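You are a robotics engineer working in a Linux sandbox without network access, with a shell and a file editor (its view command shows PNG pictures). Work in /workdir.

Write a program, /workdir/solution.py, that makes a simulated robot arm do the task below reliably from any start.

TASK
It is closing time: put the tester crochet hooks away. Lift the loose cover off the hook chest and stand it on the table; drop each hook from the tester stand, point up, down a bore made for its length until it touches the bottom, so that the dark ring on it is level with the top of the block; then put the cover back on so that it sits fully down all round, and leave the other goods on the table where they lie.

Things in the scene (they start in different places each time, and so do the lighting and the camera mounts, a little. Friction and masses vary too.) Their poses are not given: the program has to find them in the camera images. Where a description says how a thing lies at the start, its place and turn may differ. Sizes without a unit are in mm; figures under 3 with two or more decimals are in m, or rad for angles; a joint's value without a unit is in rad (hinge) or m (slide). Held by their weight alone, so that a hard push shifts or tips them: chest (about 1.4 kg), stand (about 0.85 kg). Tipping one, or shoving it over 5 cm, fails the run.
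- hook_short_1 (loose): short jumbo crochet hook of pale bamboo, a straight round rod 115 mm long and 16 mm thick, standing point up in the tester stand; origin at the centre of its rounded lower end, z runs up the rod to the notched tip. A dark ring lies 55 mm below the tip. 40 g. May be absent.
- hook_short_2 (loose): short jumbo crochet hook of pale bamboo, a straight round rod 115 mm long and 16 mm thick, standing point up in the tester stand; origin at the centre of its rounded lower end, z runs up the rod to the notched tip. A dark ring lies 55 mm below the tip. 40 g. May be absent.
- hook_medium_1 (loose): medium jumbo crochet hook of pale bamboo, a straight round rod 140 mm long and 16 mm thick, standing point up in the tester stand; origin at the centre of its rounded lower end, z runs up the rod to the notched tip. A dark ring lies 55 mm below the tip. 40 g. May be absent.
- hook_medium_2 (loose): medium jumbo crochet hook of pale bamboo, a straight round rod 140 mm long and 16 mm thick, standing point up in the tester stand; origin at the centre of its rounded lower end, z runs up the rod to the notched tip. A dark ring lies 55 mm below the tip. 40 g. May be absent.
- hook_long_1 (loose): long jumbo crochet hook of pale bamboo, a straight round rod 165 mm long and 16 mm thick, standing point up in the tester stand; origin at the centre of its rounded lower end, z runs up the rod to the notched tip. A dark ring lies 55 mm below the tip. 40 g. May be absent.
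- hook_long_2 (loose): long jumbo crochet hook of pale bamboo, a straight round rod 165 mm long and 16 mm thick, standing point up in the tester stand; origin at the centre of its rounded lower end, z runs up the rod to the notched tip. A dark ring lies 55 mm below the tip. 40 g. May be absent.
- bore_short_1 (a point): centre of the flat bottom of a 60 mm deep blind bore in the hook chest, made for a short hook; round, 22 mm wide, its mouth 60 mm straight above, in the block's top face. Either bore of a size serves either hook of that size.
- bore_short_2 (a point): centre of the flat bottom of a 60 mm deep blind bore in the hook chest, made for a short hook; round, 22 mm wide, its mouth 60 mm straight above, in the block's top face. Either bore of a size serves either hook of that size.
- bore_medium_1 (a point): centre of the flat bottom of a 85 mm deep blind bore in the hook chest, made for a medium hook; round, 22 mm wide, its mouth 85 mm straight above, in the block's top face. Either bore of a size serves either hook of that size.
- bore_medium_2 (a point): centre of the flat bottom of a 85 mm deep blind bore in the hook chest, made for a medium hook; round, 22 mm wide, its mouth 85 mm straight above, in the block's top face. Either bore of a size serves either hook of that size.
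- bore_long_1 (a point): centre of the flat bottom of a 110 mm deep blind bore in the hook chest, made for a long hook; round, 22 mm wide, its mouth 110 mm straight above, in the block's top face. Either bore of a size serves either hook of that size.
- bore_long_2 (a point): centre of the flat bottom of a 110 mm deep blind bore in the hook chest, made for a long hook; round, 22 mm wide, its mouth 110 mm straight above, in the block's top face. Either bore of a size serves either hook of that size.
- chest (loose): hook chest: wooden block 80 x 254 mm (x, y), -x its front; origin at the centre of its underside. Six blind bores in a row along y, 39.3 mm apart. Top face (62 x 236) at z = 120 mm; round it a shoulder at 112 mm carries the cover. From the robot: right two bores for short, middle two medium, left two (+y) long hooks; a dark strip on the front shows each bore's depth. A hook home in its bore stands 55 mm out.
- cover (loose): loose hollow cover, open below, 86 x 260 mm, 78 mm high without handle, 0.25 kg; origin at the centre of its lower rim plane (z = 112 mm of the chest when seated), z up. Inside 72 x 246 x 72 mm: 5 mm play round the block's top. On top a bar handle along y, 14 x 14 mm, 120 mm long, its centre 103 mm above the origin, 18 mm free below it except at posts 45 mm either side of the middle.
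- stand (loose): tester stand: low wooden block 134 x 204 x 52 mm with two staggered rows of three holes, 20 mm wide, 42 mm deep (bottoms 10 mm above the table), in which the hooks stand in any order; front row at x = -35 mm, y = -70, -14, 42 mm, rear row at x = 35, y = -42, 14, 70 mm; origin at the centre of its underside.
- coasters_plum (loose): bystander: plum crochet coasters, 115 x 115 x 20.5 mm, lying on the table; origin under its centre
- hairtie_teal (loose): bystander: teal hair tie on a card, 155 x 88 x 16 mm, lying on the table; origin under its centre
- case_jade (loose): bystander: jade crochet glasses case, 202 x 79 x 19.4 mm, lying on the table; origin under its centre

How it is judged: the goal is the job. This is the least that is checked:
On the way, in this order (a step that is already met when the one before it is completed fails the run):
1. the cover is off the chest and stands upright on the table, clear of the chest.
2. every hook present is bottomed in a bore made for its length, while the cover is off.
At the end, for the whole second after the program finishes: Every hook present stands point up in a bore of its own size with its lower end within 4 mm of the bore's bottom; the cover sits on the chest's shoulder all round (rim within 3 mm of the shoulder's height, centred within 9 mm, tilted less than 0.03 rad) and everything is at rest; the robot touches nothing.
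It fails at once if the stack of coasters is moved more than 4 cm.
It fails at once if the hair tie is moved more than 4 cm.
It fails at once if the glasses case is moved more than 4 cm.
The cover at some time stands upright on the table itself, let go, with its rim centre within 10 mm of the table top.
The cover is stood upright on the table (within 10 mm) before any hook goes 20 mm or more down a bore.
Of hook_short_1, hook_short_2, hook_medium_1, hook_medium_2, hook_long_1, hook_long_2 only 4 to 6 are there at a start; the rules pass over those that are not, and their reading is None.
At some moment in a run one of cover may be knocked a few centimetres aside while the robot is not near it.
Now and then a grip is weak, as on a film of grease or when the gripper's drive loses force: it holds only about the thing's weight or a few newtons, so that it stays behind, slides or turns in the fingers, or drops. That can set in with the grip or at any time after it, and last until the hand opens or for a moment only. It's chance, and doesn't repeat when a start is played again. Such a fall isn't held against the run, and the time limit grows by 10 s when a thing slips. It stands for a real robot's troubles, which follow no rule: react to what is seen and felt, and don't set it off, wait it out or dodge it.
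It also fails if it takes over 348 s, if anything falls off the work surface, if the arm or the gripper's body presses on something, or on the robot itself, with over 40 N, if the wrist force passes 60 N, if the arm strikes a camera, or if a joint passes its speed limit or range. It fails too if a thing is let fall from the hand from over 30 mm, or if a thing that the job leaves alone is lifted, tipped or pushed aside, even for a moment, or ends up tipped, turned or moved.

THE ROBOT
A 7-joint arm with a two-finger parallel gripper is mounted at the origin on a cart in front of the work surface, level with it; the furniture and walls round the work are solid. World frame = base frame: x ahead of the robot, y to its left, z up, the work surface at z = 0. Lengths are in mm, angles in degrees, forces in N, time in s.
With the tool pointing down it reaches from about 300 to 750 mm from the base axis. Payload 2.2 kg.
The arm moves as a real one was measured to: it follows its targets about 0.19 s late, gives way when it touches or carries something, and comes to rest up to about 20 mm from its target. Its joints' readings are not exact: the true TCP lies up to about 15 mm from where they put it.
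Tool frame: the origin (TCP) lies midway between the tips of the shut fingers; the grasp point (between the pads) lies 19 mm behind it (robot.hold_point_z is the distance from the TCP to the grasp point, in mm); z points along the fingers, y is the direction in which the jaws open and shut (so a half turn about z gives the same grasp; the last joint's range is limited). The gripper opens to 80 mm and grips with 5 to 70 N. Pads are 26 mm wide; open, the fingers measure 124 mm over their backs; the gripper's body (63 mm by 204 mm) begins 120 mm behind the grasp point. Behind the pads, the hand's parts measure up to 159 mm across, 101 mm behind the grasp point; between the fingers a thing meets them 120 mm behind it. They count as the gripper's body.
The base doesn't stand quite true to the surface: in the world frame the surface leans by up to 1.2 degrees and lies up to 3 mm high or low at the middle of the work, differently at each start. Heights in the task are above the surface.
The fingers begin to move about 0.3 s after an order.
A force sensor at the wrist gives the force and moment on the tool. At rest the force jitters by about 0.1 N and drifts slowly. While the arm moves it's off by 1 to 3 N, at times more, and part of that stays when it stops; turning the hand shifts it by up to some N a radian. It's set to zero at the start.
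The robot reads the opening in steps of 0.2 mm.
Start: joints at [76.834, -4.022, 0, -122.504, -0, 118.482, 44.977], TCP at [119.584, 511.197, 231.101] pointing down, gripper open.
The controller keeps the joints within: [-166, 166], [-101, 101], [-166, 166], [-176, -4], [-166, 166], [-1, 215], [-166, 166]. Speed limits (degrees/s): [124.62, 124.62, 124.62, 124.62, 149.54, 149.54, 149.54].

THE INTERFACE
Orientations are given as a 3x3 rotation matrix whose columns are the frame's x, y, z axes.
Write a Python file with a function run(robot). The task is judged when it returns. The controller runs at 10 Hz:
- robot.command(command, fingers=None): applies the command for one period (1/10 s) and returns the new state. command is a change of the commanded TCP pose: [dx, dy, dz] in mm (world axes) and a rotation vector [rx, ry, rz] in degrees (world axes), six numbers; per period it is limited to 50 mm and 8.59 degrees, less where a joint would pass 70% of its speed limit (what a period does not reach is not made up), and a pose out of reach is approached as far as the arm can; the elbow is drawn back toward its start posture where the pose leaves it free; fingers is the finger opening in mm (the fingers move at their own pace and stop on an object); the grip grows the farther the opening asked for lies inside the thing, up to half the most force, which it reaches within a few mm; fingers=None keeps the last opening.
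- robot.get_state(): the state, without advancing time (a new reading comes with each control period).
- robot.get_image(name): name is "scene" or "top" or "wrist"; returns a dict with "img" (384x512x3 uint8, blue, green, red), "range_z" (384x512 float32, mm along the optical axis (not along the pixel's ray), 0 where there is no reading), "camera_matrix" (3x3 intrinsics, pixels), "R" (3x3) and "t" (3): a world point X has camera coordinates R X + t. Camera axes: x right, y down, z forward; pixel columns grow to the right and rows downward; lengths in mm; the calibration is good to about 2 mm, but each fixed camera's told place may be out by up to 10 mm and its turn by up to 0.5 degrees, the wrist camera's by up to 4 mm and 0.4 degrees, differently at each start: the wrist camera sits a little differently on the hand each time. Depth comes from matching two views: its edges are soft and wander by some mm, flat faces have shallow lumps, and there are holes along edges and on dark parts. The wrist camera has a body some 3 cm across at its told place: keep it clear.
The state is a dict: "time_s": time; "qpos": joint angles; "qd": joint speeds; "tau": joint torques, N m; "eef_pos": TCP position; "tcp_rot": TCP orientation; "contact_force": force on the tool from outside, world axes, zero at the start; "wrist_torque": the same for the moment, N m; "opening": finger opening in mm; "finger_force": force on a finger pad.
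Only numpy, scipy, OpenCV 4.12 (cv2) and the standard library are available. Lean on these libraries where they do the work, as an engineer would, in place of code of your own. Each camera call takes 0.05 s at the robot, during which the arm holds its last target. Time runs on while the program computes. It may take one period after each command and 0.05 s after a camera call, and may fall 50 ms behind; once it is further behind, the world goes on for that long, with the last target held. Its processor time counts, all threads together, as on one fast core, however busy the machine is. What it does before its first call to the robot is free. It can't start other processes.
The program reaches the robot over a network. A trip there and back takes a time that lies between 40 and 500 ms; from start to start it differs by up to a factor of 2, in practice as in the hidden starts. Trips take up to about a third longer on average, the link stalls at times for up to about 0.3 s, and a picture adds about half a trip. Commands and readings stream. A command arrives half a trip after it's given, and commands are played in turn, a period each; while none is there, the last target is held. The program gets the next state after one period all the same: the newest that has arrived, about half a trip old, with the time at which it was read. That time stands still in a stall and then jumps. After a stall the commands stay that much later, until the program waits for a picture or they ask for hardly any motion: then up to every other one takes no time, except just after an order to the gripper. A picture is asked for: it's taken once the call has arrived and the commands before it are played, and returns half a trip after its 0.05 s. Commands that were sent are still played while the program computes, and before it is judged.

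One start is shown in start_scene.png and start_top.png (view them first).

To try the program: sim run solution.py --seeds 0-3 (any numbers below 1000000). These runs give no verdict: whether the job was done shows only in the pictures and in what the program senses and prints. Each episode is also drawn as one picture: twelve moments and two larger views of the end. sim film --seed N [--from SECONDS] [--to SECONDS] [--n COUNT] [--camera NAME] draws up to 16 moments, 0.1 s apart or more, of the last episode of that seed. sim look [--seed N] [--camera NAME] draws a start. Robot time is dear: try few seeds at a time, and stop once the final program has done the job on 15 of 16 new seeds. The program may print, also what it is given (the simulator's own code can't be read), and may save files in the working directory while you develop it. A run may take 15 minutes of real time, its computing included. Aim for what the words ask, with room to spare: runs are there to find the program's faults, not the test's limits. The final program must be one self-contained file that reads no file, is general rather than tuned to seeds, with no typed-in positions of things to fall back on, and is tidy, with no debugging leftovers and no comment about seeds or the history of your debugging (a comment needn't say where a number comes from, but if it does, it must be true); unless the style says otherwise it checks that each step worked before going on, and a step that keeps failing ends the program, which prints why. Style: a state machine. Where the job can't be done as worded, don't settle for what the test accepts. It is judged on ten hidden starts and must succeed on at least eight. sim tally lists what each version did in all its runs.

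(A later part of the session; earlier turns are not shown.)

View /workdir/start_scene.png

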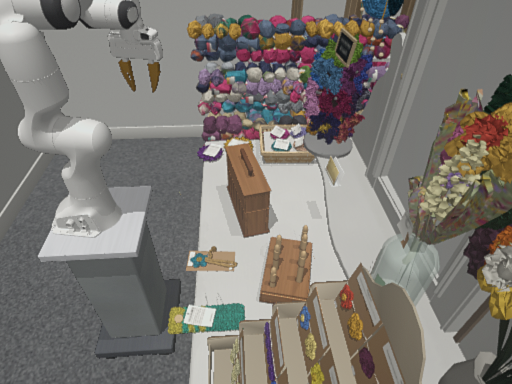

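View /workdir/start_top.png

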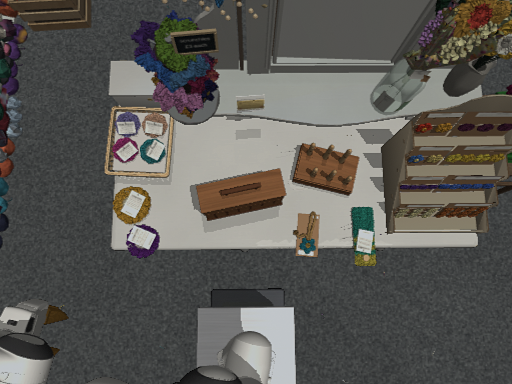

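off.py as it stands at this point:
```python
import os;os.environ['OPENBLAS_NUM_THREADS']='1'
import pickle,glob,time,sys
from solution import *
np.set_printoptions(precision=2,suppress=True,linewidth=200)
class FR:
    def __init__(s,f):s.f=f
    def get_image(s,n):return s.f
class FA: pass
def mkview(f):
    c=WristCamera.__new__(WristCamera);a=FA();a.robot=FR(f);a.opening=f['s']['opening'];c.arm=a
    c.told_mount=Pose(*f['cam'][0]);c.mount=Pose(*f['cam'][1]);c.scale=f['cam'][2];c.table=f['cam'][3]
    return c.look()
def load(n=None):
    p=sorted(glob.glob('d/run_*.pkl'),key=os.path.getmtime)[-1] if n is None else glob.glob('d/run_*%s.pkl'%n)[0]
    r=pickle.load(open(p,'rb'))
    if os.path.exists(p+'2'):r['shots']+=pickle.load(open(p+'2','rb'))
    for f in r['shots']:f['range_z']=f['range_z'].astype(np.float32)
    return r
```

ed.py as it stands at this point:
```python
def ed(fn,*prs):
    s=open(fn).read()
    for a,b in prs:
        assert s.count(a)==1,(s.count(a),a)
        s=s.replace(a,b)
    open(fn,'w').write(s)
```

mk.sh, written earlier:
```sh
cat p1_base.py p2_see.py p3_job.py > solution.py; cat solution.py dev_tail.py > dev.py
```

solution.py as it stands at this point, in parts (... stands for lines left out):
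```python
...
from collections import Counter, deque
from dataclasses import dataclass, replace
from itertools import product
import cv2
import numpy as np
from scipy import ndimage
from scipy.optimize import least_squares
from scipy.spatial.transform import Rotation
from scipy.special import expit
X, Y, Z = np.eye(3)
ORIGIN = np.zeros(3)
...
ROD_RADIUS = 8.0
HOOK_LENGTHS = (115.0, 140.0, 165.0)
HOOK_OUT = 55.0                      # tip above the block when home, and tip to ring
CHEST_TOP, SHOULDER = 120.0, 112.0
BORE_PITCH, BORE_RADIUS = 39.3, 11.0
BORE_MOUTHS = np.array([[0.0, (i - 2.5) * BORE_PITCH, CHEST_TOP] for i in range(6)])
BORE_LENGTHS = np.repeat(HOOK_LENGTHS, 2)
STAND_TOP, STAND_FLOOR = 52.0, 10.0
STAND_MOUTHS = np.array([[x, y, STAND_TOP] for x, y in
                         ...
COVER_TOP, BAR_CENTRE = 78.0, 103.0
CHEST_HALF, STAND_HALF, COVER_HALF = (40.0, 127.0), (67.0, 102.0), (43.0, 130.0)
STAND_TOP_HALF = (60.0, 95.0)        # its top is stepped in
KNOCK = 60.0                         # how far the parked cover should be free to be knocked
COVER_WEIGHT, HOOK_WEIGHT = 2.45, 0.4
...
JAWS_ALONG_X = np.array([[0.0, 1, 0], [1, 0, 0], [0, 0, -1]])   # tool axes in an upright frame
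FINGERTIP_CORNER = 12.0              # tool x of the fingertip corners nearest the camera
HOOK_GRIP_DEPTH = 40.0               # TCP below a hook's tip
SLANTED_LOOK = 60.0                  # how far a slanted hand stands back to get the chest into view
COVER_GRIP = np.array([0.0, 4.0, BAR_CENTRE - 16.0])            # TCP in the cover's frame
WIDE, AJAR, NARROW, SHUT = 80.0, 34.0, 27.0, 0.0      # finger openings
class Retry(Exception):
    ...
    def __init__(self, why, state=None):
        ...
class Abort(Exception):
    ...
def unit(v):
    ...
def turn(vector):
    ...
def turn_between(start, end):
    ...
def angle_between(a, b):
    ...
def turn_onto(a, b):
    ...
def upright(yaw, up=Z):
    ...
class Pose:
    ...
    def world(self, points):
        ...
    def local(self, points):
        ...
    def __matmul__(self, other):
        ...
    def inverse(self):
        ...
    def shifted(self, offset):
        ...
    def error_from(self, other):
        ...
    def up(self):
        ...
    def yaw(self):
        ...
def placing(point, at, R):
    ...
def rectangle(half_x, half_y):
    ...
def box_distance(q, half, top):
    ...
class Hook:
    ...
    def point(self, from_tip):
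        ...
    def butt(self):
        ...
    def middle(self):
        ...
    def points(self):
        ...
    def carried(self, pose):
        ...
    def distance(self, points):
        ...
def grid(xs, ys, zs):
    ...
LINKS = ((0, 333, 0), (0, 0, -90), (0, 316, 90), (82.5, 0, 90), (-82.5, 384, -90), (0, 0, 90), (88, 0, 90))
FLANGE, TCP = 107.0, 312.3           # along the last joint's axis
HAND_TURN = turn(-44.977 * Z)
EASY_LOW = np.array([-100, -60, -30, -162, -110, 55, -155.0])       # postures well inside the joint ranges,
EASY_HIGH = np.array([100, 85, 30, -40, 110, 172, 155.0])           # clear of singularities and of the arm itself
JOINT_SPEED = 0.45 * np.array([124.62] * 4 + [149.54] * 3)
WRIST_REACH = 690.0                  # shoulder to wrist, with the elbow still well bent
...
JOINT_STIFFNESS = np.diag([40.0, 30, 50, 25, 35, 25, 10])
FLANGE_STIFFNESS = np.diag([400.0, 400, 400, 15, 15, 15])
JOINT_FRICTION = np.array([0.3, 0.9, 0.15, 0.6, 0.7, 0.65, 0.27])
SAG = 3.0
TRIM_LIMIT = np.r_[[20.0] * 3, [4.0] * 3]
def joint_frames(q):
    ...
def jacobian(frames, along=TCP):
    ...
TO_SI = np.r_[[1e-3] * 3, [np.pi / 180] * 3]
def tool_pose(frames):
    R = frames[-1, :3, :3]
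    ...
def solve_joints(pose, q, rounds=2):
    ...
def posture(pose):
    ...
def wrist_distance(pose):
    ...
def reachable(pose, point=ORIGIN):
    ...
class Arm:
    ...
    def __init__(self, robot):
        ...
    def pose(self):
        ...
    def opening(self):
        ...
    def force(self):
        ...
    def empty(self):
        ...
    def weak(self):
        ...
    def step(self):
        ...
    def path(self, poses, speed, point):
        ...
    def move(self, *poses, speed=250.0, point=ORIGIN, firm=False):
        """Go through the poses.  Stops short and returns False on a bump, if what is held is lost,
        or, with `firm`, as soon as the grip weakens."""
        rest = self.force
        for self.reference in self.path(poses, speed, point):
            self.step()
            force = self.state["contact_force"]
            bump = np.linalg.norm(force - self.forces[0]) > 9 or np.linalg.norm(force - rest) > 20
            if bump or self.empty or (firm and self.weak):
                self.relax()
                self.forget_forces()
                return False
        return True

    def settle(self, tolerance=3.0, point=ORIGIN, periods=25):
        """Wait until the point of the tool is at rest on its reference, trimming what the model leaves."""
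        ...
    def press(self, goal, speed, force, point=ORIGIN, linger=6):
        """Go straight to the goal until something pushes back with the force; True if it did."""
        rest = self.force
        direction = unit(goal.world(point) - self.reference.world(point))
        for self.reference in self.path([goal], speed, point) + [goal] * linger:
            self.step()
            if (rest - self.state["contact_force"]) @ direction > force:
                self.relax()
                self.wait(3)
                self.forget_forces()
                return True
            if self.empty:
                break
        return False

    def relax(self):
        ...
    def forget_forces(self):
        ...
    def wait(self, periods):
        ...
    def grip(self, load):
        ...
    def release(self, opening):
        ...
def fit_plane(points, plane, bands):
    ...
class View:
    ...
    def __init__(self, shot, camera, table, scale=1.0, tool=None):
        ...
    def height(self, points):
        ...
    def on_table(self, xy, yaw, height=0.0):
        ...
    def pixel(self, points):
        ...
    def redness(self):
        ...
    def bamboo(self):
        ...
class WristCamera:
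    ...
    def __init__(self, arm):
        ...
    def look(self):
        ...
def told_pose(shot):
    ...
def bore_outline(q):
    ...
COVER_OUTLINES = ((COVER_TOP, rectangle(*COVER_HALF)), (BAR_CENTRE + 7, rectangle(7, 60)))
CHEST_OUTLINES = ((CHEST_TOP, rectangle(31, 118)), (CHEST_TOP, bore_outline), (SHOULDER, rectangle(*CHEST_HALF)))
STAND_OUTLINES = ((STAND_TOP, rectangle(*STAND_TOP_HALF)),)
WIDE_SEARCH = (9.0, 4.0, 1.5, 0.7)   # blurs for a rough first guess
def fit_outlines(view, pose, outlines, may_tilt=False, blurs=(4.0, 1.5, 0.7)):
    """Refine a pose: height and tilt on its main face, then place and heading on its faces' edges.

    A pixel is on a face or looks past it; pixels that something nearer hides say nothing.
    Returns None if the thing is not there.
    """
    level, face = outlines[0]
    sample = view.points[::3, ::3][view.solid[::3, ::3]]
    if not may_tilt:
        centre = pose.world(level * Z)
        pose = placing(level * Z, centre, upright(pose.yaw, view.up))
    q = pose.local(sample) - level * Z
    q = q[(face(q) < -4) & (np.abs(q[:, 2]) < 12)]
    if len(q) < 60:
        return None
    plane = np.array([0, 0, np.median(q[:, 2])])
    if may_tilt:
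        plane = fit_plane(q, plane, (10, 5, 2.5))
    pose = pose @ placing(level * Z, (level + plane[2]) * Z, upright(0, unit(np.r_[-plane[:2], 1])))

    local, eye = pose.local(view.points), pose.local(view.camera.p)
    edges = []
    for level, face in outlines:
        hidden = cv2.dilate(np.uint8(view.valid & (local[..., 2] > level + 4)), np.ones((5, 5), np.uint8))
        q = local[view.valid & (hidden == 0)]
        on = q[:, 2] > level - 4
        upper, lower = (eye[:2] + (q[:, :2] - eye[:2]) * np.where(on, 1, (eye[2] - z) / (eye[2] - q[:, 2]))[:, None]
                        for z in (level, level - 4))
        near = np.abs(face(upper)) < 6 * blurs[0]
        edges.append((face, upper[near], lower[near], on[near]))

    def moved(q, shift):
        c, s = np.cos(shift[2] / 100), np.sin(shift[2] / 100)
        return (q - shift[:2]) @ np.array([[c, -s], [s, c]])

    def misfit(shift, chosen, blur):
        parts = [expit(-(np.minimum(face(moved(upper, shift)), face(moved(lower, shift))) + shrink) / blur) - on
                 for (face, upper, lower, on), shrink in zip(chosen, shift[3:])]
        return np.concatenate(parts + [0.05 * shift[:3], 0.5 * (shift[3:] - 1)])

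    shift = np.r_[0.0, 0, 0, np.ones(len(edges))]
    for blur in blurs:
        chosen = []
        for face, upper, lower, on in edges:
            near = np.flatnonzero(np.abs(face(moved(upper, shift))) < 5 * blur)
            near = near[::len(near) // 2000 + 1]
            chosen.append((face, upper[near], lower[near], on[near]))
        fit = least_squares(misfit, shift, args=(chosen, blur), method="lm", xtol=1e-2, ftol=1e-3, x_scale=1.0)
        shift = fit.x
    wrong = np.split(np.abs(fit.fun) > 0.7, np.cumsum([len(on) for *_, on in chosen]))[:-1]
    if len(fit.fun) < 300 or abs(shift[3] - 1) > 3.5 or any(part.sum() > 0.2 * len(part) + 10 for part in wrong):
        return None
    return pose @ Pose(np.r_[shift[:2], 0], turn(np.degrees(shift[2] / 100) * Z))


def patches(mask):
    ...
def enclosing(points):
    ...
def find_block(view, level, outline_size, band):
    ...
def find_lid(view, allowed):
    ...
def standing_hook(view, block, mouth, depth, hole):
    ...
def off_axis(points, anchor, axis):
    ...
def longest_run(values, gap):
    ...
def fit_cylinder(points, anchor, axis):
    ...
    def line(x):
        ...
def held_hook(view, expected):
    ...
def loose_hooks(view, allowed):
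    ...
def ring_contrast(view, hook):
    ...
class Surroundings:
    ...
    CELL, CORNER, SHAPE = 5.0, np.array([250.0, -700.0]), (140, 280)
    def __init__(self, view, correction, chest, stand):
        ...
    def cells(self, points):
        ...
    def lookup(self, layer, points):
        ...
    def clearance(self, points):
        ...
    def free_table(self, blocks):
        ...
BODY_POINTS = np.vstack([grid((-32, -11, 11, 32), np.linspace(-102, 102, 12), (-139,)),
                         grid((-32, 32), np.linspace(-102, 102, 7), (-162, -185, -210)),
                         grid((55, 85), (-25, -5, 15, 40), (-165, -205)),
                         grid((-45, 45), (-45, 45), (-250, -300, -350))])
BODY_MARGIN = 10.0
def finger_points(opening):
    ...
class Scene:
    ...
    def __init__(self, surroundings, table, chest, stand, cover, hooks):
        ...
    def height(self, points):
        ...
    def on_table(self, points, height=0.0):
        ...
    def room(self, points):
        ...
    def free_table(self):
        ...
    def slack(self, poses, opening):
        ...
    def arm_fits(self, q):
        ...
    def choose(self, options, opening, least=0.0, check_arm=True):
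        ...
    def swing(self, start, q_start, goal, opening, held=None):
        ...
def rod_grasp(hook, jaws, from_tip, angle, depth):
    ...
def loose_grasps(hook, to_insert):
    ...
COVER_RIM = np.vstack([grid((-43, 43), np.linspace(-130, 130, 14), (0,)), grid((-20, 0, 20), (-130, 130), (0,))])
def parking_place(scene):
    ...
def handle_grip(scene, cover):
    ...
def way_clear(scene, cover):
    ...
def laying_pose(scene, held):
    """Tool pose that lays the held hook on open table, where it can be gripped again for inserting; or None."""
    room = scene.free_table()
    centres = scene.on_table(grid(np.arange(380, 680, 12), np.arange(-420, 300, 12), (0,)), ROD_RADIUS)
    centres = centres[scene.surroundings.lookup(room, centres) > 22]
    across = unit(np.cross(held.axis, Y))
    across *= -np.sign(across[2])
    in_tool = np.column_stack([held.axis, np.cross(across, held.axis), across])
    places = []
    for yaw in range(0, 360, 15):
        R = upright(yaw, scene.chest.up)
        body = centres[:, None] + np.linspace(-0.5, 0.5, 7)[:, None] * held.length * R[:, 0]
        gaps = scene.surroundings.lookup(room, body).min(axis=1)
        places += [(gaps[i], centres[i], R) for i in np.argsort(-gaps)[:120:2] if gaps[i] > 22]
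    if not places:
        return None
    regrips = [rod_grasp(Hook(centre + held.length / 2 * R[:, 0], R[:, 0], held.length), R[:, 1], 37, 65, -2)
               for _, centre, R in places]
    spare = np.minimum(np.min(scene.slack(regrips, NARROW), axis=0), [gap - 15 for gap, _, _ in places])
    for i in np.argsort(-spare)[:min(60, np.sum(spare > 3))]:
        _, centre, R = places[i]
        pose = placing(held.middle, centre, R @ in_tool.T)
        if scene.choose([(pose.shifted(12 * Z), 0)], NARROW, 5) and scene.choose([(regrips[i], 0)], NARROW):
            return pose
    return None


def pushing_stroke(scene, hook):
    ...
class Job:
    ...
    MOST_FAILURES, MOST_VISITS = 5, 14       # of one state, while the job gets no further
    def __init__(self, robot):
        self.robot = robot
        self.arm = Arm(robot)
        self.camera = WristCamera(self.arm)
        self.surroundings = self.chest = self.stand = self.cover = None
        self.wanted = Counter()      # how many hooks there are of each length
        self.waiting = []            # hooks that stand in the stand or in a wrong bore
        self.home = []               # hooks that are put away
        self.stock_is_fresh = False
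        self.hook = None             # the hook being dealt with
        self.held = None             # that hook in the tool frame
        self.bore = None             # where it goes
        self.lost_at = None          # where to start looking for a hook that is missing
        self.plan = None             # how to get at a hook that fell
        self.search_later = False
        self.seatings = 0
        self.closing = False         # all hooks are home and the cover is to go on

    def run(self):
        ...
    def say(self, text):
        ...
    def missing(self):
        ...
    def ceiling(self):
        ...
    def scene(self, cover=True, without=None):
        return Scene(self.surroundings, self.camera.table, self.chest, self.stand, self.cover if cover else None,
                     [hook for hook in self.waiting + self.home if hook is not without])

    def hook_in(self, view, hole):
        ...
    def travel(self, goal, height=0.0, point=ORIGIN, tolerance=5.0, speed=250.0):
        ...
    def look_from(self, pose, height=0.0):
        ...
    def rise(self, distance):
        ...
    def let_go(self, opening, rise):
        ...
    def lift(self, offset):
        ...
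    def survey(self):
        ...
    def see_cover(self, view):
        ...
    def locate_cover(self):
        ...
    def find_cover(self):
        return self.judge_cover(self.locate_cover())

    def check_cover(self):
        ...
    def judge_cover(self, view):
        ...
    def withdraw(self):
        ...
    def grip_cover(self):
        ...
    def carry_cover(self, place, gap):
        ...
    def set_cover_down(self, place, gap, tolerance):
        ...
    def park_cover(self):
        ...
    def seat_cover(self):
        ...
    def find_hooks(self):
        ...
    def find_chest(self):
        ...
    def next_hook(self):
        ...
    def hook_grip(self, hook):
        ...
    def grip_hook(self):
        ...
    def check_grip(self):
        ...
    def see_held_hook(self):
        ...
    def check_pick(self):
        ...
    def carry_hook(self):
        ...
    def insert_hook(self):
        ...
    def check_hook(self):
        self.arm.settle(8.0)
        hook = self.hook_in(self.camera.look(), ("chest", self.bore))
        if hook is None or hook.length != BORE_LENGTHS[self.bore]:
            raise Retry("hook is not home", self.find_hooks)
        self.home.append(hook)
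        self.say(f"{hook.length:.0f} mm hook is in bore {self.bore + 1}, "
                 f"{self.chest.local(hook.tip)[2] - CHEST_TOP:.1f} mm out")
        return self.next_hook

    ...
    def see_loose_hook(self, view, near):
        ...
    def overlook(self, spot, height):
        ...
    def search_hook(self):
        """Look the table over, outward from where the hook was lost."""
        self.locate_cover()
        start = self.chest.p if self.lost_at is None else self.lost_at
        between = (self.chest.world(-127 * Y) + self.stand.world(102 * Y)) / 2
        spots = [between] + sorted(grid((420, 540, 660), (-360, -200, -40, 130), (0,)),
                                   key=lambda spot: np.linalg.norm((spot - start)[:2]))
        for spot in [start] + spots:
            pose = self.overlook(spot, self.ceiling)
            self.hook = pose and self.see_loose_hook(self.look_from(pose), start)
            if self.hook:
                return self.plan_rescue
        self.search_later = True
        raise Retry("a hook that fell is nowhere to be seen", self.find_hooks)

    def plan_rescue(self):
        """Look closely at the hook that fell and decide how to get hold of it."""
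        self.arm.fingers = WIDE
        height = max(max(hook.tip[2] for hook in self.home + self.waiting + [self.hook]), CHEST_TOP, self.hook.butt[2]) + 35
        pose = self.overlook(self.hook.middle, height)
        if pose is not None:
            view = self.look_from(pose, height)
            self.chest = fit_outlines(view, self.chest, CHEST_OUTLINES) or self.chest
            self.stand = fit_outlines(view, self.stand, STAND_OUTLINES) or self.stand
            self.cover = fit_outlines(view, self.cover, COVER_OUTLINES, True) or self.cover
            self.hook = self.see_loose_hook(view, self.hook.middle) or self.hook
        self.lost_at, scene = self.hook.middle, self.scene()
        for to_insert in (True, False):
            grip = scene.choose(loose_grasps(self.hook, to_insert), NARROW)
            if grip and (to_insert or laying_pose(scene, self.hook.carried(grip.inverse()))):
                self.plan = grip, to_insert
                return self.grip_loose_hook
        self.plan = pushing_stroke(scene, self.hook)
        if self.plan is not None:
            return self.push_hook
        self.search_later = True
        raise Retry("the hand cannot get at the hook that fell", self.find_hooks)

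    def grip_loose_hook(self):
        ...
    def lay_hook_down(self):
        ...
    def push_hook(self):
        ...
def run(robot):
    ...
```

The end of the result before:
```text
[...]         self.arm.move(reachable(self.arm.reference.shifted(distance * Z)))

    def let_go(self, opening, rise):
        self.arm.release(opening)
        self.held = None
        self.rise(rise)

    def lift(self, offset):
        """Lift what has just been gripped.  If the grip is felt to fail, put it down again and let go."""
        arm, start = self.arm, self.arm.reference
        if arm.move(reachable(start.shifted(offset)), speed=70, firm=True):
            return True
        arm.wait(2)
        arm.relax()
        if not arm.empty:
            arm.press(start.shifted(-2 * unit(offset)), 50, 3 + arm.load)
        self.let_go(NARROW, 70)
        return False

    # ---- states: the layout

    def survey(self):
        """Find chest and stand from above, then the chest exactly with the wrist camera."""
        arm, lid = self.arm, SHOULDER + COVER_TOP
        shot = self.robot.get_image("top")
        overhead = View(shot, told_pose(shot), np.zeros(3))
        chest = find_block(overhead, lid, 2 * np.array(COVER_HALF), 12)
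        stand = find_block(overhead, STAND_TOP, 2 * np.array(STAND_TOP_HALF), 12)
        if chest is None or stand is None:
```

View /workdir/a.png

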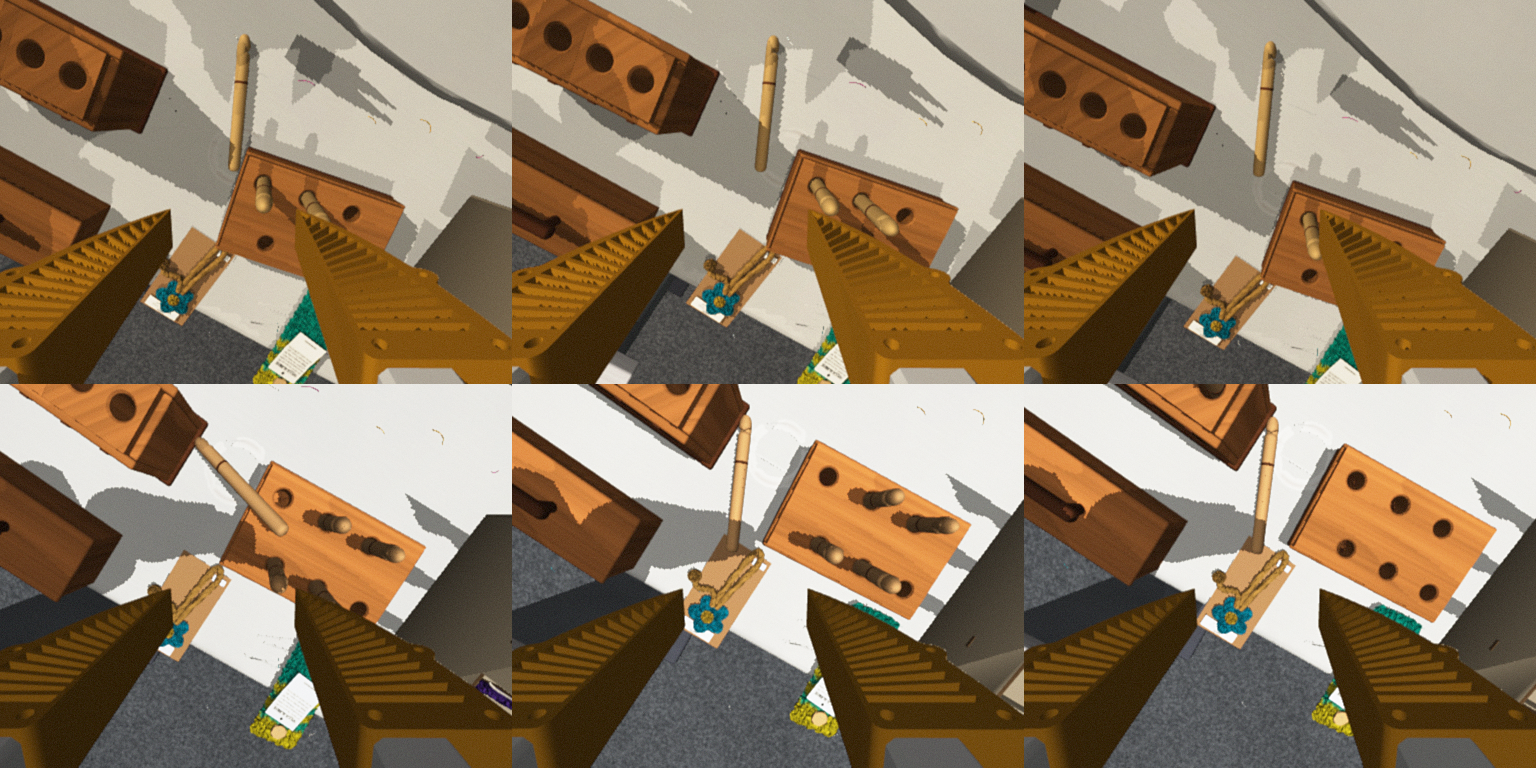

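```bash
cd /workdir; cat > t13.py <<'E'
from off import *
def scene_of(S,f):
    top=View(S[1],told_pose(S[1]),np.zeros(3));g=S[4];ch0,st0=Pose(*g['chest']),Pose(*g['stand'])
    sur=Surroundings(top,ch0.p-find_block(top,190,(86,260),12).p,ch0,st0);v=mkview(f)
    sc=Scene(sur,v.table,Pose(*f['chest']),Pose(*f['stand']),Pose(*f['cover']),[Hook(*r) for r in f['rods']])
    al=sur.clearance(v.points)>5
    for h in sc.hooks:al&=h.distance(v.points)>7
    return sc,loose_hooks(v,al)
for n in('20477142','20233996'):
  S=load(n)['shots']
  for f in [f for f in S if 'plan_rescue' in f['who']][:3]:
    sc,hs=scene_of(S,f);h=hs[0];print(n,h.middle,sc.height(h.points[[0,-1]]))
    for k in(True,False):
        o=loose_grasps(h,k)
        if not o:print('  none');continue
        a,b=sc.slack([p for p,c in o],NARROW);g=sc.choose(o,NARROW);print('  ',k,len(o),np.minimum(a,b).max().round(1),(np.minimum(a,b)>0).sum(),g and (g.p,g.up), g and not k and laying_pose(sc,h.carried(g.inverse())))
E
python3 t13.py; cat p25_plan.py | sed -n 1,130p
```

```text
20477142 [ 574.96 -217.8    53.09] [11.69 82.05]
  none
   False 384 25.8 215 (array([ 576.7 , -211.56,   33.34]), array([-0., -0., -1.])) None
20477142 [ 527.51 -183.51   15.45] [ 7.17 10.98]
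   True 80 -30.9 0 None None
   False 480 8.4 26 (array([ 468.68, -207.47,   16.28]), array([ 0.43,  0.18, -0.89])) None
20477142 [ 528.35 -182.92   16.31] [ 6.87 11.74]
   True 80 -32.5 0 None None
   False 480 15.1 134 (array([ 469.55, -207.1 ,   15.41]), array([ 0.2 ,  0.08, -0.98])) None
20233996 [ 643.4  -175.35   16.76] [7.39 7.84]
   True 96 -20.0 0 None None
   False 480 19.8 39 None None
20233996 [ 630.29 -147.95   16.73] [7.24 7.66]
   True 96 -20.0 0 None None
   False 480 22.3 80 None None
20233996 [ 662.95 -133.26   16.56] [7.26 7.9 ]
   True 96 -20.0 0 None None
   False 480 22.6 68 None None
# ---------------------------------------------------------------- planning

# Points on the hand's body, the camera and the wrist, in the tool frame.
BODY_POINTS = np.vstack([grid((-32, -11, 11, 32), np.linspace(-102, 102, 12), (-139,)),
                         grid((-32, 32), np.linspace(-102, 102, 7), (-162, -185, -210)),
                         grid((55, 85), (-25, -5, 15, 40), (-165, -205)),
                         grid((-45, 45), (-45, 45), (-250, -300, -350))])
BODY_MARGIN = 10.0


def finger_points(opening):
    """Points on the tapered fingers, and the room each of them needs."""
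    back = np.array([0, 6, 14, 24, 36, 48, 60, 72, 85, 100, 120.0])
    points = np.array([[x, side * (opening / 2 + out), -z] for z in back for x in (-13, 0, 13) for side in (-1, 1)
                       for out in (0, min(1 + 0.48 * z, 38))])
    return points, 1 - 0.025 * points[:, 2]


class Scene:
    """Everything the hand has to keep clear of."""

    def __init__(self, surroundings, table, chest, stand, cover, hooks):
        self.surroundings, self.table, self.hooks = surroundings, table, hooks
        self.chest, self.stand, self.cover = chest, stand, cover
        self.boxes = [(chest, CHEST_HALF, CHEST_TOP), (stand, STAND_HALF, STAND_TOP)]
        if cover is not None:
            self.boxes += [(cover, COVER_HALF, COVER_TOP), (cover, (7, 60), BAR_CENTRE + 7)]

    def height(self, points):
        return points[..., 2] - points[..., :2] @ self.table[:2] - self.table[2]

    def on_table(self, points, height=0.0):
        return points + (height - self.height(points))[..., None] * Z

    def room(self, points):
        """Distance of each point from the nearest thing that stands on the table."""
        return np.min([self.surroundings.clearance(points) - 5]
                      + [box_distance(pose.local(points), half, top) for pose, half, top in self.boxes]
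                      + [hook.distance(points) for hook in self.hooks], axis=0)

    def free_table(self):
        return self.surroundings.free_table([(pose, half) for pose, half, _ in self.boxes])

    def slack(self, poses, opening):
        """For each tool pose, the room to spare round the fingers and round the body; negative if none."""
        fingers, needed = finger_points(opening)
        points = (np.vstack([fingers, BODY_POINTS]) @ np.array([pose.R.T for pose in poses])
                  + np.array([pose.p for pose in poses])[:, None])
        room, height, n = self.room(points), self.height(points), len(fingers)
        return (np.where(height[:, :n].min(axis=1) < 1, -50, (room[:, :n] - needed).min(axis=1)),
                np.minimum(room[:, n:], height[:, n:] - 25).min(axis=1) - BODY_MARGIN)

    def arm_fits(self, q):
        """The forearm and the wrist are clear of everything."""
        elbow, wrist, hub = joint_frames(q)[[3, 4, 6], :3, 3]
        return self.room(np.vstack([np.linspace(elbow, wrist, 6), hub])).min() > 75

    def choose(self, options, opening, least=0.0, check_arm=True):
        """Of the (pose, cost) options, the pose that best combines room and low cost; or None."""
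        if not options:
            return None
        poses, costs = zip(*options)
        fingers, body = self.slack(poses, opening)
        score = 3 * np.minimum(fingers, 5) + np.minimum(body, 20) - costs
        fitting = [i for i in np.argsort(-score) if min(fingers[i], body[i]) >= least]
        for i in fitting[:30]:
            if not check_arm:
                return poses[i]
            q = posture(poses[i])
            if q is not None and self.arm_fits(q):
                return poses[i]
        return None

    def swing(self, start, q_start, goal, opening, held=None):
        """Poses from start to goal: straight up, round in joint space, straight down; or None."""
        for height, detour in product((230, 280, 330, 380), (False, True)):
            first, last = (reachable(pose.shifted(max(height - pose.p[2], 0) * Z)) for pose in (start, goal))
            stops = [solve_joints(first, q_start, 10), posture(last)]
            if stops[1] is None:
                continue
            if detour:
                middle = np.mean(stops, axis=0)
                stops.insert(1, np.array([middle[0], -15, 0, -115, 0, 100, middle[6]]))
            joints = np.vstack([np.linspace(a, b, 10) for a, b in zip(stops, stops[1:])])
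            poses = [tool_pose(joint_frames(q)) for q in joints]
            clear = np.min(self.slack(poses, opening)) > 8 and all(self.arm_fits(q) for q in joints)
            if clear and (held is None or min(self.room(held.carried(pose).points).min() for pose in poses) > 30):
                return poses + [goal]
        return None


def rod_grasp(hook, jaws, from_tip, angle, depth):
    """Tool pose that holds a hook `depth` behind the fingertips, its butt `angle` toward the camera's side."""
    z = turn(-angle * jaws) @ -hook.axis
    return Pose(hook.point(from_tip) + depth * z, np.column_stack([np.cross(jaws, z), jaws, z]))


def loose_grasps(hook, to_insert):
    """Ways to grip a hook that lies or leans, with their costs.

    To be inserted it must be held by its tip end and not too much across the hand; to be moved, any way will do.
    """
    if abs(hook.axis[2]) > 0.95:
        jaw_axes = [unit(np.cross(hook.axis, turn(yaw * Z)[:, 0])) for yaw in range(0, 360, 45)]
    else:
        jaw_axes = [side * unit(np.cross(Z, hook.axis)) for side in (-1, 1)]
    places = (30, 37) if to_insert else np.arange(15, hook.length - 14, 12)
    angles = range(0, 71, 5) if to_insert else range(60, 121, 15)
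    options = []
    for jaws, angle in product(jaw_axes, angles):
        tilt = angle_between(rod_grasp(hook, jaws, 0, angle, 0).R[:, 2], -Z)
        if tilt > 46:
            continue
        for place, depth in product(places, (16, 10, 6, 4, 2, 0, -1.5, -3)):
            awkward = 0.5 * max(angle - 50, 0) + 0.1 * tilt if to_insert else 0.1 * (tilt + abs(place - hook.length / 2))
            options.append((rod_grasp(hook, jaws, place, angle, depth), awkward - 1.2 * depth))
    return options


COVER_RIM = np.vstack([grid((-43, 43), np.linspace(-130, 130, 14), (0,)), grid((-20, 0, 20), (-130, 130), (0,))])


def parking_place(scene):
    """The place on the table with most room round the cover, and for the hand even if it is knocked; or None."""
    surroundings, room = scene.surroundings, scene.free_table()
    centres = grid(np.arange(330, 720, 5), np.arange(-400, 400, 15), (0,))
    centres = centres[(surroundings.lookup(room, centres) > COVER_HALF[0]) & (np.linalg.norm(centres, axis=1) < 680)]
    hand = Pose(COVER_GRIP, JAWS_ALONG_X).world(np.vstack([BODY_POINTS[::2], finger_points(NARROW)[0][-48:]]))
    knocks = KNOCK * np.array([X, unit(X + Y), unit(X - Y), Y, -Y])
    best, most = None, -np.inf
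```

```bash
cd /workdir; python3 - <<'E'
from ed import ed
ed('p25_plan.py',("self.surroundings.clearance(points) - 5]","self.surroundings.clearance(points) - MAP_ERROR]"),
("BODY_MARGIN = 10.0\n","BODY_MARGIN = 10.0\nMAP_ERROR = 12.0                     # how far the furniture may be from where the overhead camera puts it\n"),
('''"""Tool pose that lays the held hook on open table, where it can be gripped again for inserting; or None."""''',
 '''"""Tool pose that lays the held hook on the table or on the stand so that it can be gripped for inserting; or None."""'''),
('''np.argsort(-gaps)[:120:2] if gaps[i] > 22]
''','''np.argsort(-gaps)[:120:2] if gaps[i] > 22]
        on_stand = scene.stand.world((STAND_TOP + ROD_RADIUS) * Z)
        ends = on_stand + np.linspace(-0.5, 0.5, 7)[:, None] * held.length * R[:, 0]
        if abs(R[:, 0] @ scene.stand.R[:, 1]) > 0.7 and scene.room(ends + 20 * Z).min() > 25:
            places.append((30.0, on_stand, R))
'''),
("for i in fitting[:30]:","for i in fitting[:60]:"))
ed('p2_see.py',("abs(shift[3] - 1) > 3.5 or any(","np.abs(shift[3:] - 1).max() > 3.5 or any("))
ed('p1_base.py',('''                self.relax()
                self.forget_forces()
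                return False
''','''                self.relax()
                if bump:
                    self.reference = self.reference.shifted(10 * unit(force - rest))
                    self.wait(5)
                self.forget_forces()
                return False
'''))
ed('p3_job.py',("        self.search_later = False\n        self.seatings","        self.search_later = False    # put the standing hooks away before trying again for one that fell\n        self.lying = []              # the one that has to wait, if it has been seen\n        self.seatings"),
("[hook for hook in self.waiting + self.home if hook is not without])","[hook for hook in self.waiting + self.home + self.lying if hook is not without])"),
('''        self.locate_cover()
        start''','''        self.search_later, self.lying = False, []
        self.locate_cover()
        start'''),
('''        self.plan = pushing_stroke(scene, self.hook)
        if self.plan is not None:
            return self.push_hook
        self.search_later = True
''','''        self.plan = None if self.waiting else pushing_stroke(scene, self.hook)
        if self.plan is not None:
            return self.push_hook
        self.search_later, self.lying = True, [self.hook]
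'''))
E
sh mk.sh; python3 t13.py; python3 t9.py; cat solution.py exp_tail.py dev_tail.py > exp.py; sim run exp.py --seeds 21,23,24,25 | cut -c1-150 | grep -v "mm hook is in"
```

```text
20477142 [ 574.96 -217.8    53.09] [11.69 82.05]
  none
   False 384 25.8 215 (array([ 576.7 , -211.56,   33.34]), array([-0., -0., -1.])) None
20477142 [ 527.51 -183.51   15.45] [ 7.17 10.98]
   True 80 -30.9 0 None None
   False 480 8.4 26 (array([ 468.68, -207.47,   16.28]), array([ 0.43,  0.18, -0.89])) None
20477142 [ 528.35 -182.92   16.31] [ 6.87 11.74]
   True 80 -32.5 0 None None
   False 480 15.1 134 (array([ 469.55, -207.1 ,   15.41]), array([ 0.2 ,  0.08, -0.98])) None
20233996 [ 643.4  -175.35   16.76] [7.39 7.84]
   True 96 -27.0 0 None None
   False 480 19.2 31 (array([ 693.24, -152.68,   18.06]), array([ 0.46,  0.21, -0.87])) None
20233996 [ 630.29 -147.95   16.73] [7.24 7.66]
   True 96 -27.0 0 None None
   False 480 22.3 73 None None
20233996 [ 662.95 -133.26   16.56] [7.26 7.9 ]
   True 96 -27.0 0 None None
   False 480 21.8 62 None None
Counter({'stuck': 43, 'push': 29, 'lay': 18, 'direct': 5, 'nolay': 1}) Counter({'stuck': 1.7, 'push': 1.5, 'lay': 1.1, 'nolay': 0.6, 'direct': 0})
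seed 21: ran (210.06 s, 3.73 s of it while the program computed)
  peaks (forces smoothed over 0.04 s; joint_speed as a share of its limit): {'wrist_N': 6.59, 'joint_speed': 0.44}
  printed:
    DROP 33.475 [ 593.34 -121.46  331.15]
    [ 35.8 s] carry_hook: hook slipped
    [ 41.6 s] > search_hook (165.0, array([ 584.5 , -270.81,   98.08]), array([0.01, 0.04, 1.  ]))
    [ 45.9 s] > plan_rescue (165.0, array([524.96, 204.27,   9.07]), array([ 0.3 , -0.95,  0.02]))
    [ 47.8 s] > grip_loose_hook (165.0, array([522.2 , 210.4 ,  12.82]), array([ 0.31, -0.95,  0.02]))
    [ 59.1 s] > lay_hook_down (165.0, array([518.34, 211.49,  10.57]), array([ 0.31, -0.95,  0.01]))
    [ 68.3 s] > plan_rescue (165.0, array([524.18, 217.93,  10.37]), array([-0.97,  0.26, -0.01]))
    [ 70.7 s] > grip_loose_hook (165.0, array([532.49, 215.71,  12.71]), array([-0.97,  0.26, -0.01]))
    [ 86.0 s] > insert_hook (165.0, array([523.7 , 223.74,  10.97]), array([-0.97,  0.25,  0.  ]))
    [206.9 s] done: 6 hooks put away; the cover's rim is within 0.1 mm of the shoulder's height, 2.0 mm off centre
    d/run_21397760.pkl
    grips 10 weak (t, delay, N) [(30, 3.6, 0.0)]
seed 23: ran (341.54 s, 12.33 s of it while the program computed)
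  peaks (forces smoothed over 0.04 s; joint_speed as a share of its limit): {'wrist_N': 6.69, 'joint_speed': 0.43}
  printed:
    DROP 34.9583 [ 538.95 -119.59  332.24]
    [ 37.2 s] carry_hook: hook slipped
    [ 43.7 s] > search_hook (165.0, array([ 515.41, -290.07,  100.79]), array([-0.01,  0.04,  1.  ]))
    [ 48.2 s] > plan_rescue (165.0, array([513.47, 132.01,  12.53]), array([-0.  ,  1.  , -0.02]))
    [ 50.1 s] plan_rescue: the hand cannot get at the hook that fell
    [104.9 s] grip_hook: hook slipped
    [127.8 s] > search_hook (140.0, array([ 587.49, -303.63,   90.38]), array([-0.01,  0.04,  1.  ]))
    [132.4 s] > plan_rescue (165.0, array([513.42, 130.74,  10.65]), array([-0.01,  1.  , -0.03]))
    [134.4 s] > push_hook (165.0, array([511.47, 134.59,  13.84]), array([-0.  ,  1.  , -0.02]))
    [146.3 s] > plan_rescue (165.0, array([511.72, 180.36,  13.84]), array([-0.  ,  1.  , -0.02]))
    [150.4 s] > push_hook (165.0, array([511.3 , 168.46,  13.7 ]), array([-0.03,  1.  , -0.02]))
    [162.0 s] > plan_rescue (165.0, array([510.83, 214.35,  13.7 ]), array([-0.03,  1.  , -0.02]))
    [166.1 s] > push_hook (165.0, array([510.53, 203.14,  13.45]), array([-0.06,  1.  , -0.02]))
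    [179.2 s] > plan_rescue (165.0, array([509.38, 247.94,  13.45]), array([-0.06,  1.  , -0.02]))
    [183.4 s] > push_hook (165.0, array([508.04, 234.53,  13.14]), array([-0.06,  1.  , -0.02]))
    [194.4 s] > plan_rescue (165.0, array([514.34, 195.88,  13.14]), array([-0.06,  1.  , -0.02]))
    [196.2 s] > push_hook (165.0, array([511.12, 218.19,  12.72]), array([-0.03,  1.  , -0.02]))
    [207.3 s] > plan_rescue (165.0, array([514.05, 182.24,  12.72]), array([-0.03,  1.  , -0.02]))
    [209.1 s] > grip_loose_hook (165.0, array([511.25, 176.8 ,  13.39]), array([-0.01,  1.  , -0.02]))
    [221.7 s] grip_loose_hook: no firm grip on the hook
    [221.7 s] > plan_rescue (165.0, array([511.25, 176.8 ,  13.39]), array([-0.01,  1.  , -0.02]))
    [225.3 s] > push_hook (165.0, array([514.52, 176.94,  13.51]), array([ 0.03,  1.  , -0.02]))
    [237.1 s] > plan_rescue (165.0, array([517.85, 223.16,  13.51]), array([ 0.03,  1.  , -0.02]))
    [241.2 s] > push_hook (165.0, array([515.31, 212.06,  13.19]), array([-0.  ,  1.  , -0.01]))
    [251.9 s] > plan_rescue (165.0, array([518.42, 176.08,  13.19]), array([-0.  ,  1.  , -0.01]))
    [253.8 s] > push_hook (165.0, array([516.21, 171.76,  13.44]), array([-0.01,  1.  , -0.02]))
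    [265.2 s] > plan_rescue (165.0, array([517.84, 217.94,  13.44]), array([-0.01,  1.  , -0.02]))
    [269.4 s] > push_hook (165.0, array([515.92, 206.67,  13.29]), array([-0.03,  1.  , -0.02]))
    [281.4 s] > plan_rescue (165.0, array([516.63, 161.61,  13.29]), array([-0.03,  1.  , -0.02]))
    [283.4 s] > push_hook (165.0, array([517.9 , 161.49,  13.4 ]), array([-0.02,  1.  , -0.02]))
    [295.7 s] > plan_rescue (165.0, array([517.92, 207.15,  13.4 ]), array([-0.02,  1.  , -0.02]))
    [299.9 s] > push_hook (165.0, array([516.7 , 195.42,  13.49]), array([-0.03,  1.  , -0.02]))
    [311.4 s] > plan_rescue (165.0, array([516.06, 241.05,  13.49]), array([-0.03,  1.  , -0.02]))
    [315.5 s] > push_hook (165.0, array([515.59, 229.1 ,  13.2 ]), array([-0.04,  1.  , -0.01]))
    [327.1 s] > plan_rescue (165.0, array([469.28, 227.3 ,  13.2 ]), array([-0.04,  1.  , -0.01]))
    [329.5 s] > grip_loose_hook (165.0, array([482.34, 227.33,  13.2 ]), array([-0.02,  1.  , -0.02]))
    [340.0 s] stopped: dev time
    d/run_21576301.pkl
    grips 9 weak (t, delay, N) [(32, 3.7, 3.2), (102, 0.2, 6.2), (191, 0.2, 2.0), (249, 0.2, 0.7)]
seed 24: ran (220.25 s, 7.25 s of it while the program computed)
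  peaks (forces smoothed over 0.04 s; joint_speed as a share of its limit): {'wrist_N': 6.78, 'joint_speed': 0.47}
  printed:
    DROP 33.6083 [ 605.2  -196.27  301.93]
    [ 36.1 s] carry_hook: hook slipped
    [ 41.7 s] > search_hook (165.0, array([ 586.  , -276.71,   93.77]), array([-0.03,  0.  ,  1.  ]))
    [ 46.1 s] > plan_rescue (165.0, array([657.78,   2.85, 134.58]), array([0.17, 0.99, 0.01]))
    [ 48.1 s] plan_rescue: the hand cannot get at the hook that fell
    [116.6 s] > search_hook (115.0, array([ 525.63, -363.68,   67.3 ]), array([-0.02,  0.  ,  1.  ]))
    [121.6 s] > plan_rescue (165.0, array([506.25,  25.05,   7.41]), array([0.06, 1.  , 0.  ]))
    [124.0 s] > push_hook (165.0, array([505.15,  30.25,  13.13]), array([0.05, 1.  , 0.01]))
    [138.8 s] > plan_rescue (165.0, array([512.48, 145.83,  13.13]), array([0.05, 1.  , 0.01]))
    [142.9 s] > grip_loose_hook (165.0, array([507.55, 136.72,  15.17]), array([0.  , 1.  , 0.01]))
    [154.1 s] > lay_hook_down (165.0, array([504.51, 140.83,  12.92]), array([-0.  ,  1.  ,  0.01]))
    [161.8 s] > plan_rescue (165.0, array([585.49, 205.07,  16.73]), array([-0.87,  0.5 , -0.03]))
    [164.5 s] > grip_loose_hook (165.0, array([590.12, 201.31,  17.42]), array([-0.87,  0.5 , -0.02]))
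    [180.8 s] > insert_hook (165.0, array([585.02, 208.38,  16.03]), array([-0.87,  0.49, -0.02]))
    [216.9 s] done: 4 hooks put away; the cover's rim is within 0.1 mm of the shoulder's height, 2.2 mm off centre
    d/run_21384600.pkl
    grips 8 weak (t, delay, N) [(31, 3.4, 3.2)]
seed 25: ran (217.17 s, 11.48 s of it while the program computed)
  peaks (forces smoothed over 0.04 s; joint_speed as a share of its limit): {'wrist_N': 6.51, 'joint_speed': 0.43}
  printed:
    [ 32.1 s] grip_hook: hook slipped
    DROP 60.4333 [560.36 -73.01 303.84]
    [ 62.8 s] carry_hook: hook slipped
    [ 68.8 s] > search_hook (165.0, array([ 589.77, -286.17,   97.98]), array([0.  , 0.02, 1.  ]))
    [ 73.2 s] > plan_rescue (165.0, array([457.4 , 333.42,  25.08]), array([ 0.7 , -0.7 , -0.17]))
    [ 75.7 s] plan_rescue: the hand cannot get at the hook that fell
    [127.2 s] > search_hook (115.0, array([ 526.26, -372.61,   75.26]), array([0.  , 0.02, 1.  ]))
    [141.6 s] > plan_rescue (165.0, array([456.93, 334.48,  25.08]), array([ 0.69, -0.71, -0.17]))
    [143.8 s] plan_rescue: the hand cannot get at the hook that fell
    [151.2 s] > search_hook (165.0, array([454.07, 339.88,  27.53]), array([ 0.69, -0.7 , -0.18]))
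    [156.1 s] > plan_rescue (165.0, array([457.06, 339.32,  27.5 ]), array([ 0.69, -0.7 , -0.18]))
    [158.2 s] plan_rescue: the hand cannot get at the hook that fell
    [165.9 s] > search_hook (165.0, array([454.19, 339.89,  27.34]), array([ 0.69, -0.7 , -0.18]))
    [170.9 s] > plan_rescue (165.0, array([456.85, 339.43,  27.66]), array([ 0.69, -0.7 , -0.18]))
    [172.6 s] plan_rescue: the hand cannot get at the hook that fell
    [180.3 s] > search_hook (165.0, array([453.93, 340.06,  27.4 ]), array([ 0.69, -0.7 , -0.18]))
    [185.3 s] > plan_rescue (165.0, array([456.77, 339.53,  27.84]), array([ 0.69, -0.7 , -0.18]))
    [187.2 s] plan_rescue: the hand cannot get at the hook that fell
    [195.2 s] > search_hook (165.0, array([454.09, 339.84,  27.39]), array([ 0.69, -0.7 , -0.18]))
    [200.3 s] > plan_rescue (165.0, array([456.42, 339.58,  27.75]), array([ 0.69, -0.7 , -0.18]))
    [202.2 s] plan_rescue: the hand cannot get at the hook that fell
    [210.0 s] > search_hook (165.0, array([453.99, 339.81,  27.46]), array([ 0.69, -0.7 , -0.17]))
    [215.1 s] stopped: plan_rescue keeps failing (the hand cannot get at the hook that fell)
    d/run_21358427.pkl
    grips 6 weak (t, delay, N) [(29, 0.6, 3.3), (57, 3.9, 6.2)]
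seed 21 drawn, picture: /workdir/pics/film_43_21.png
seed 23 drawn, picture: /workdir/pics/film_43_23.png
seed 24 drawn, picture: /workdir/pics/film_43_24.png
seed 25 drawn, picture: /workdir/pics/film_43_25.png
4 run
```

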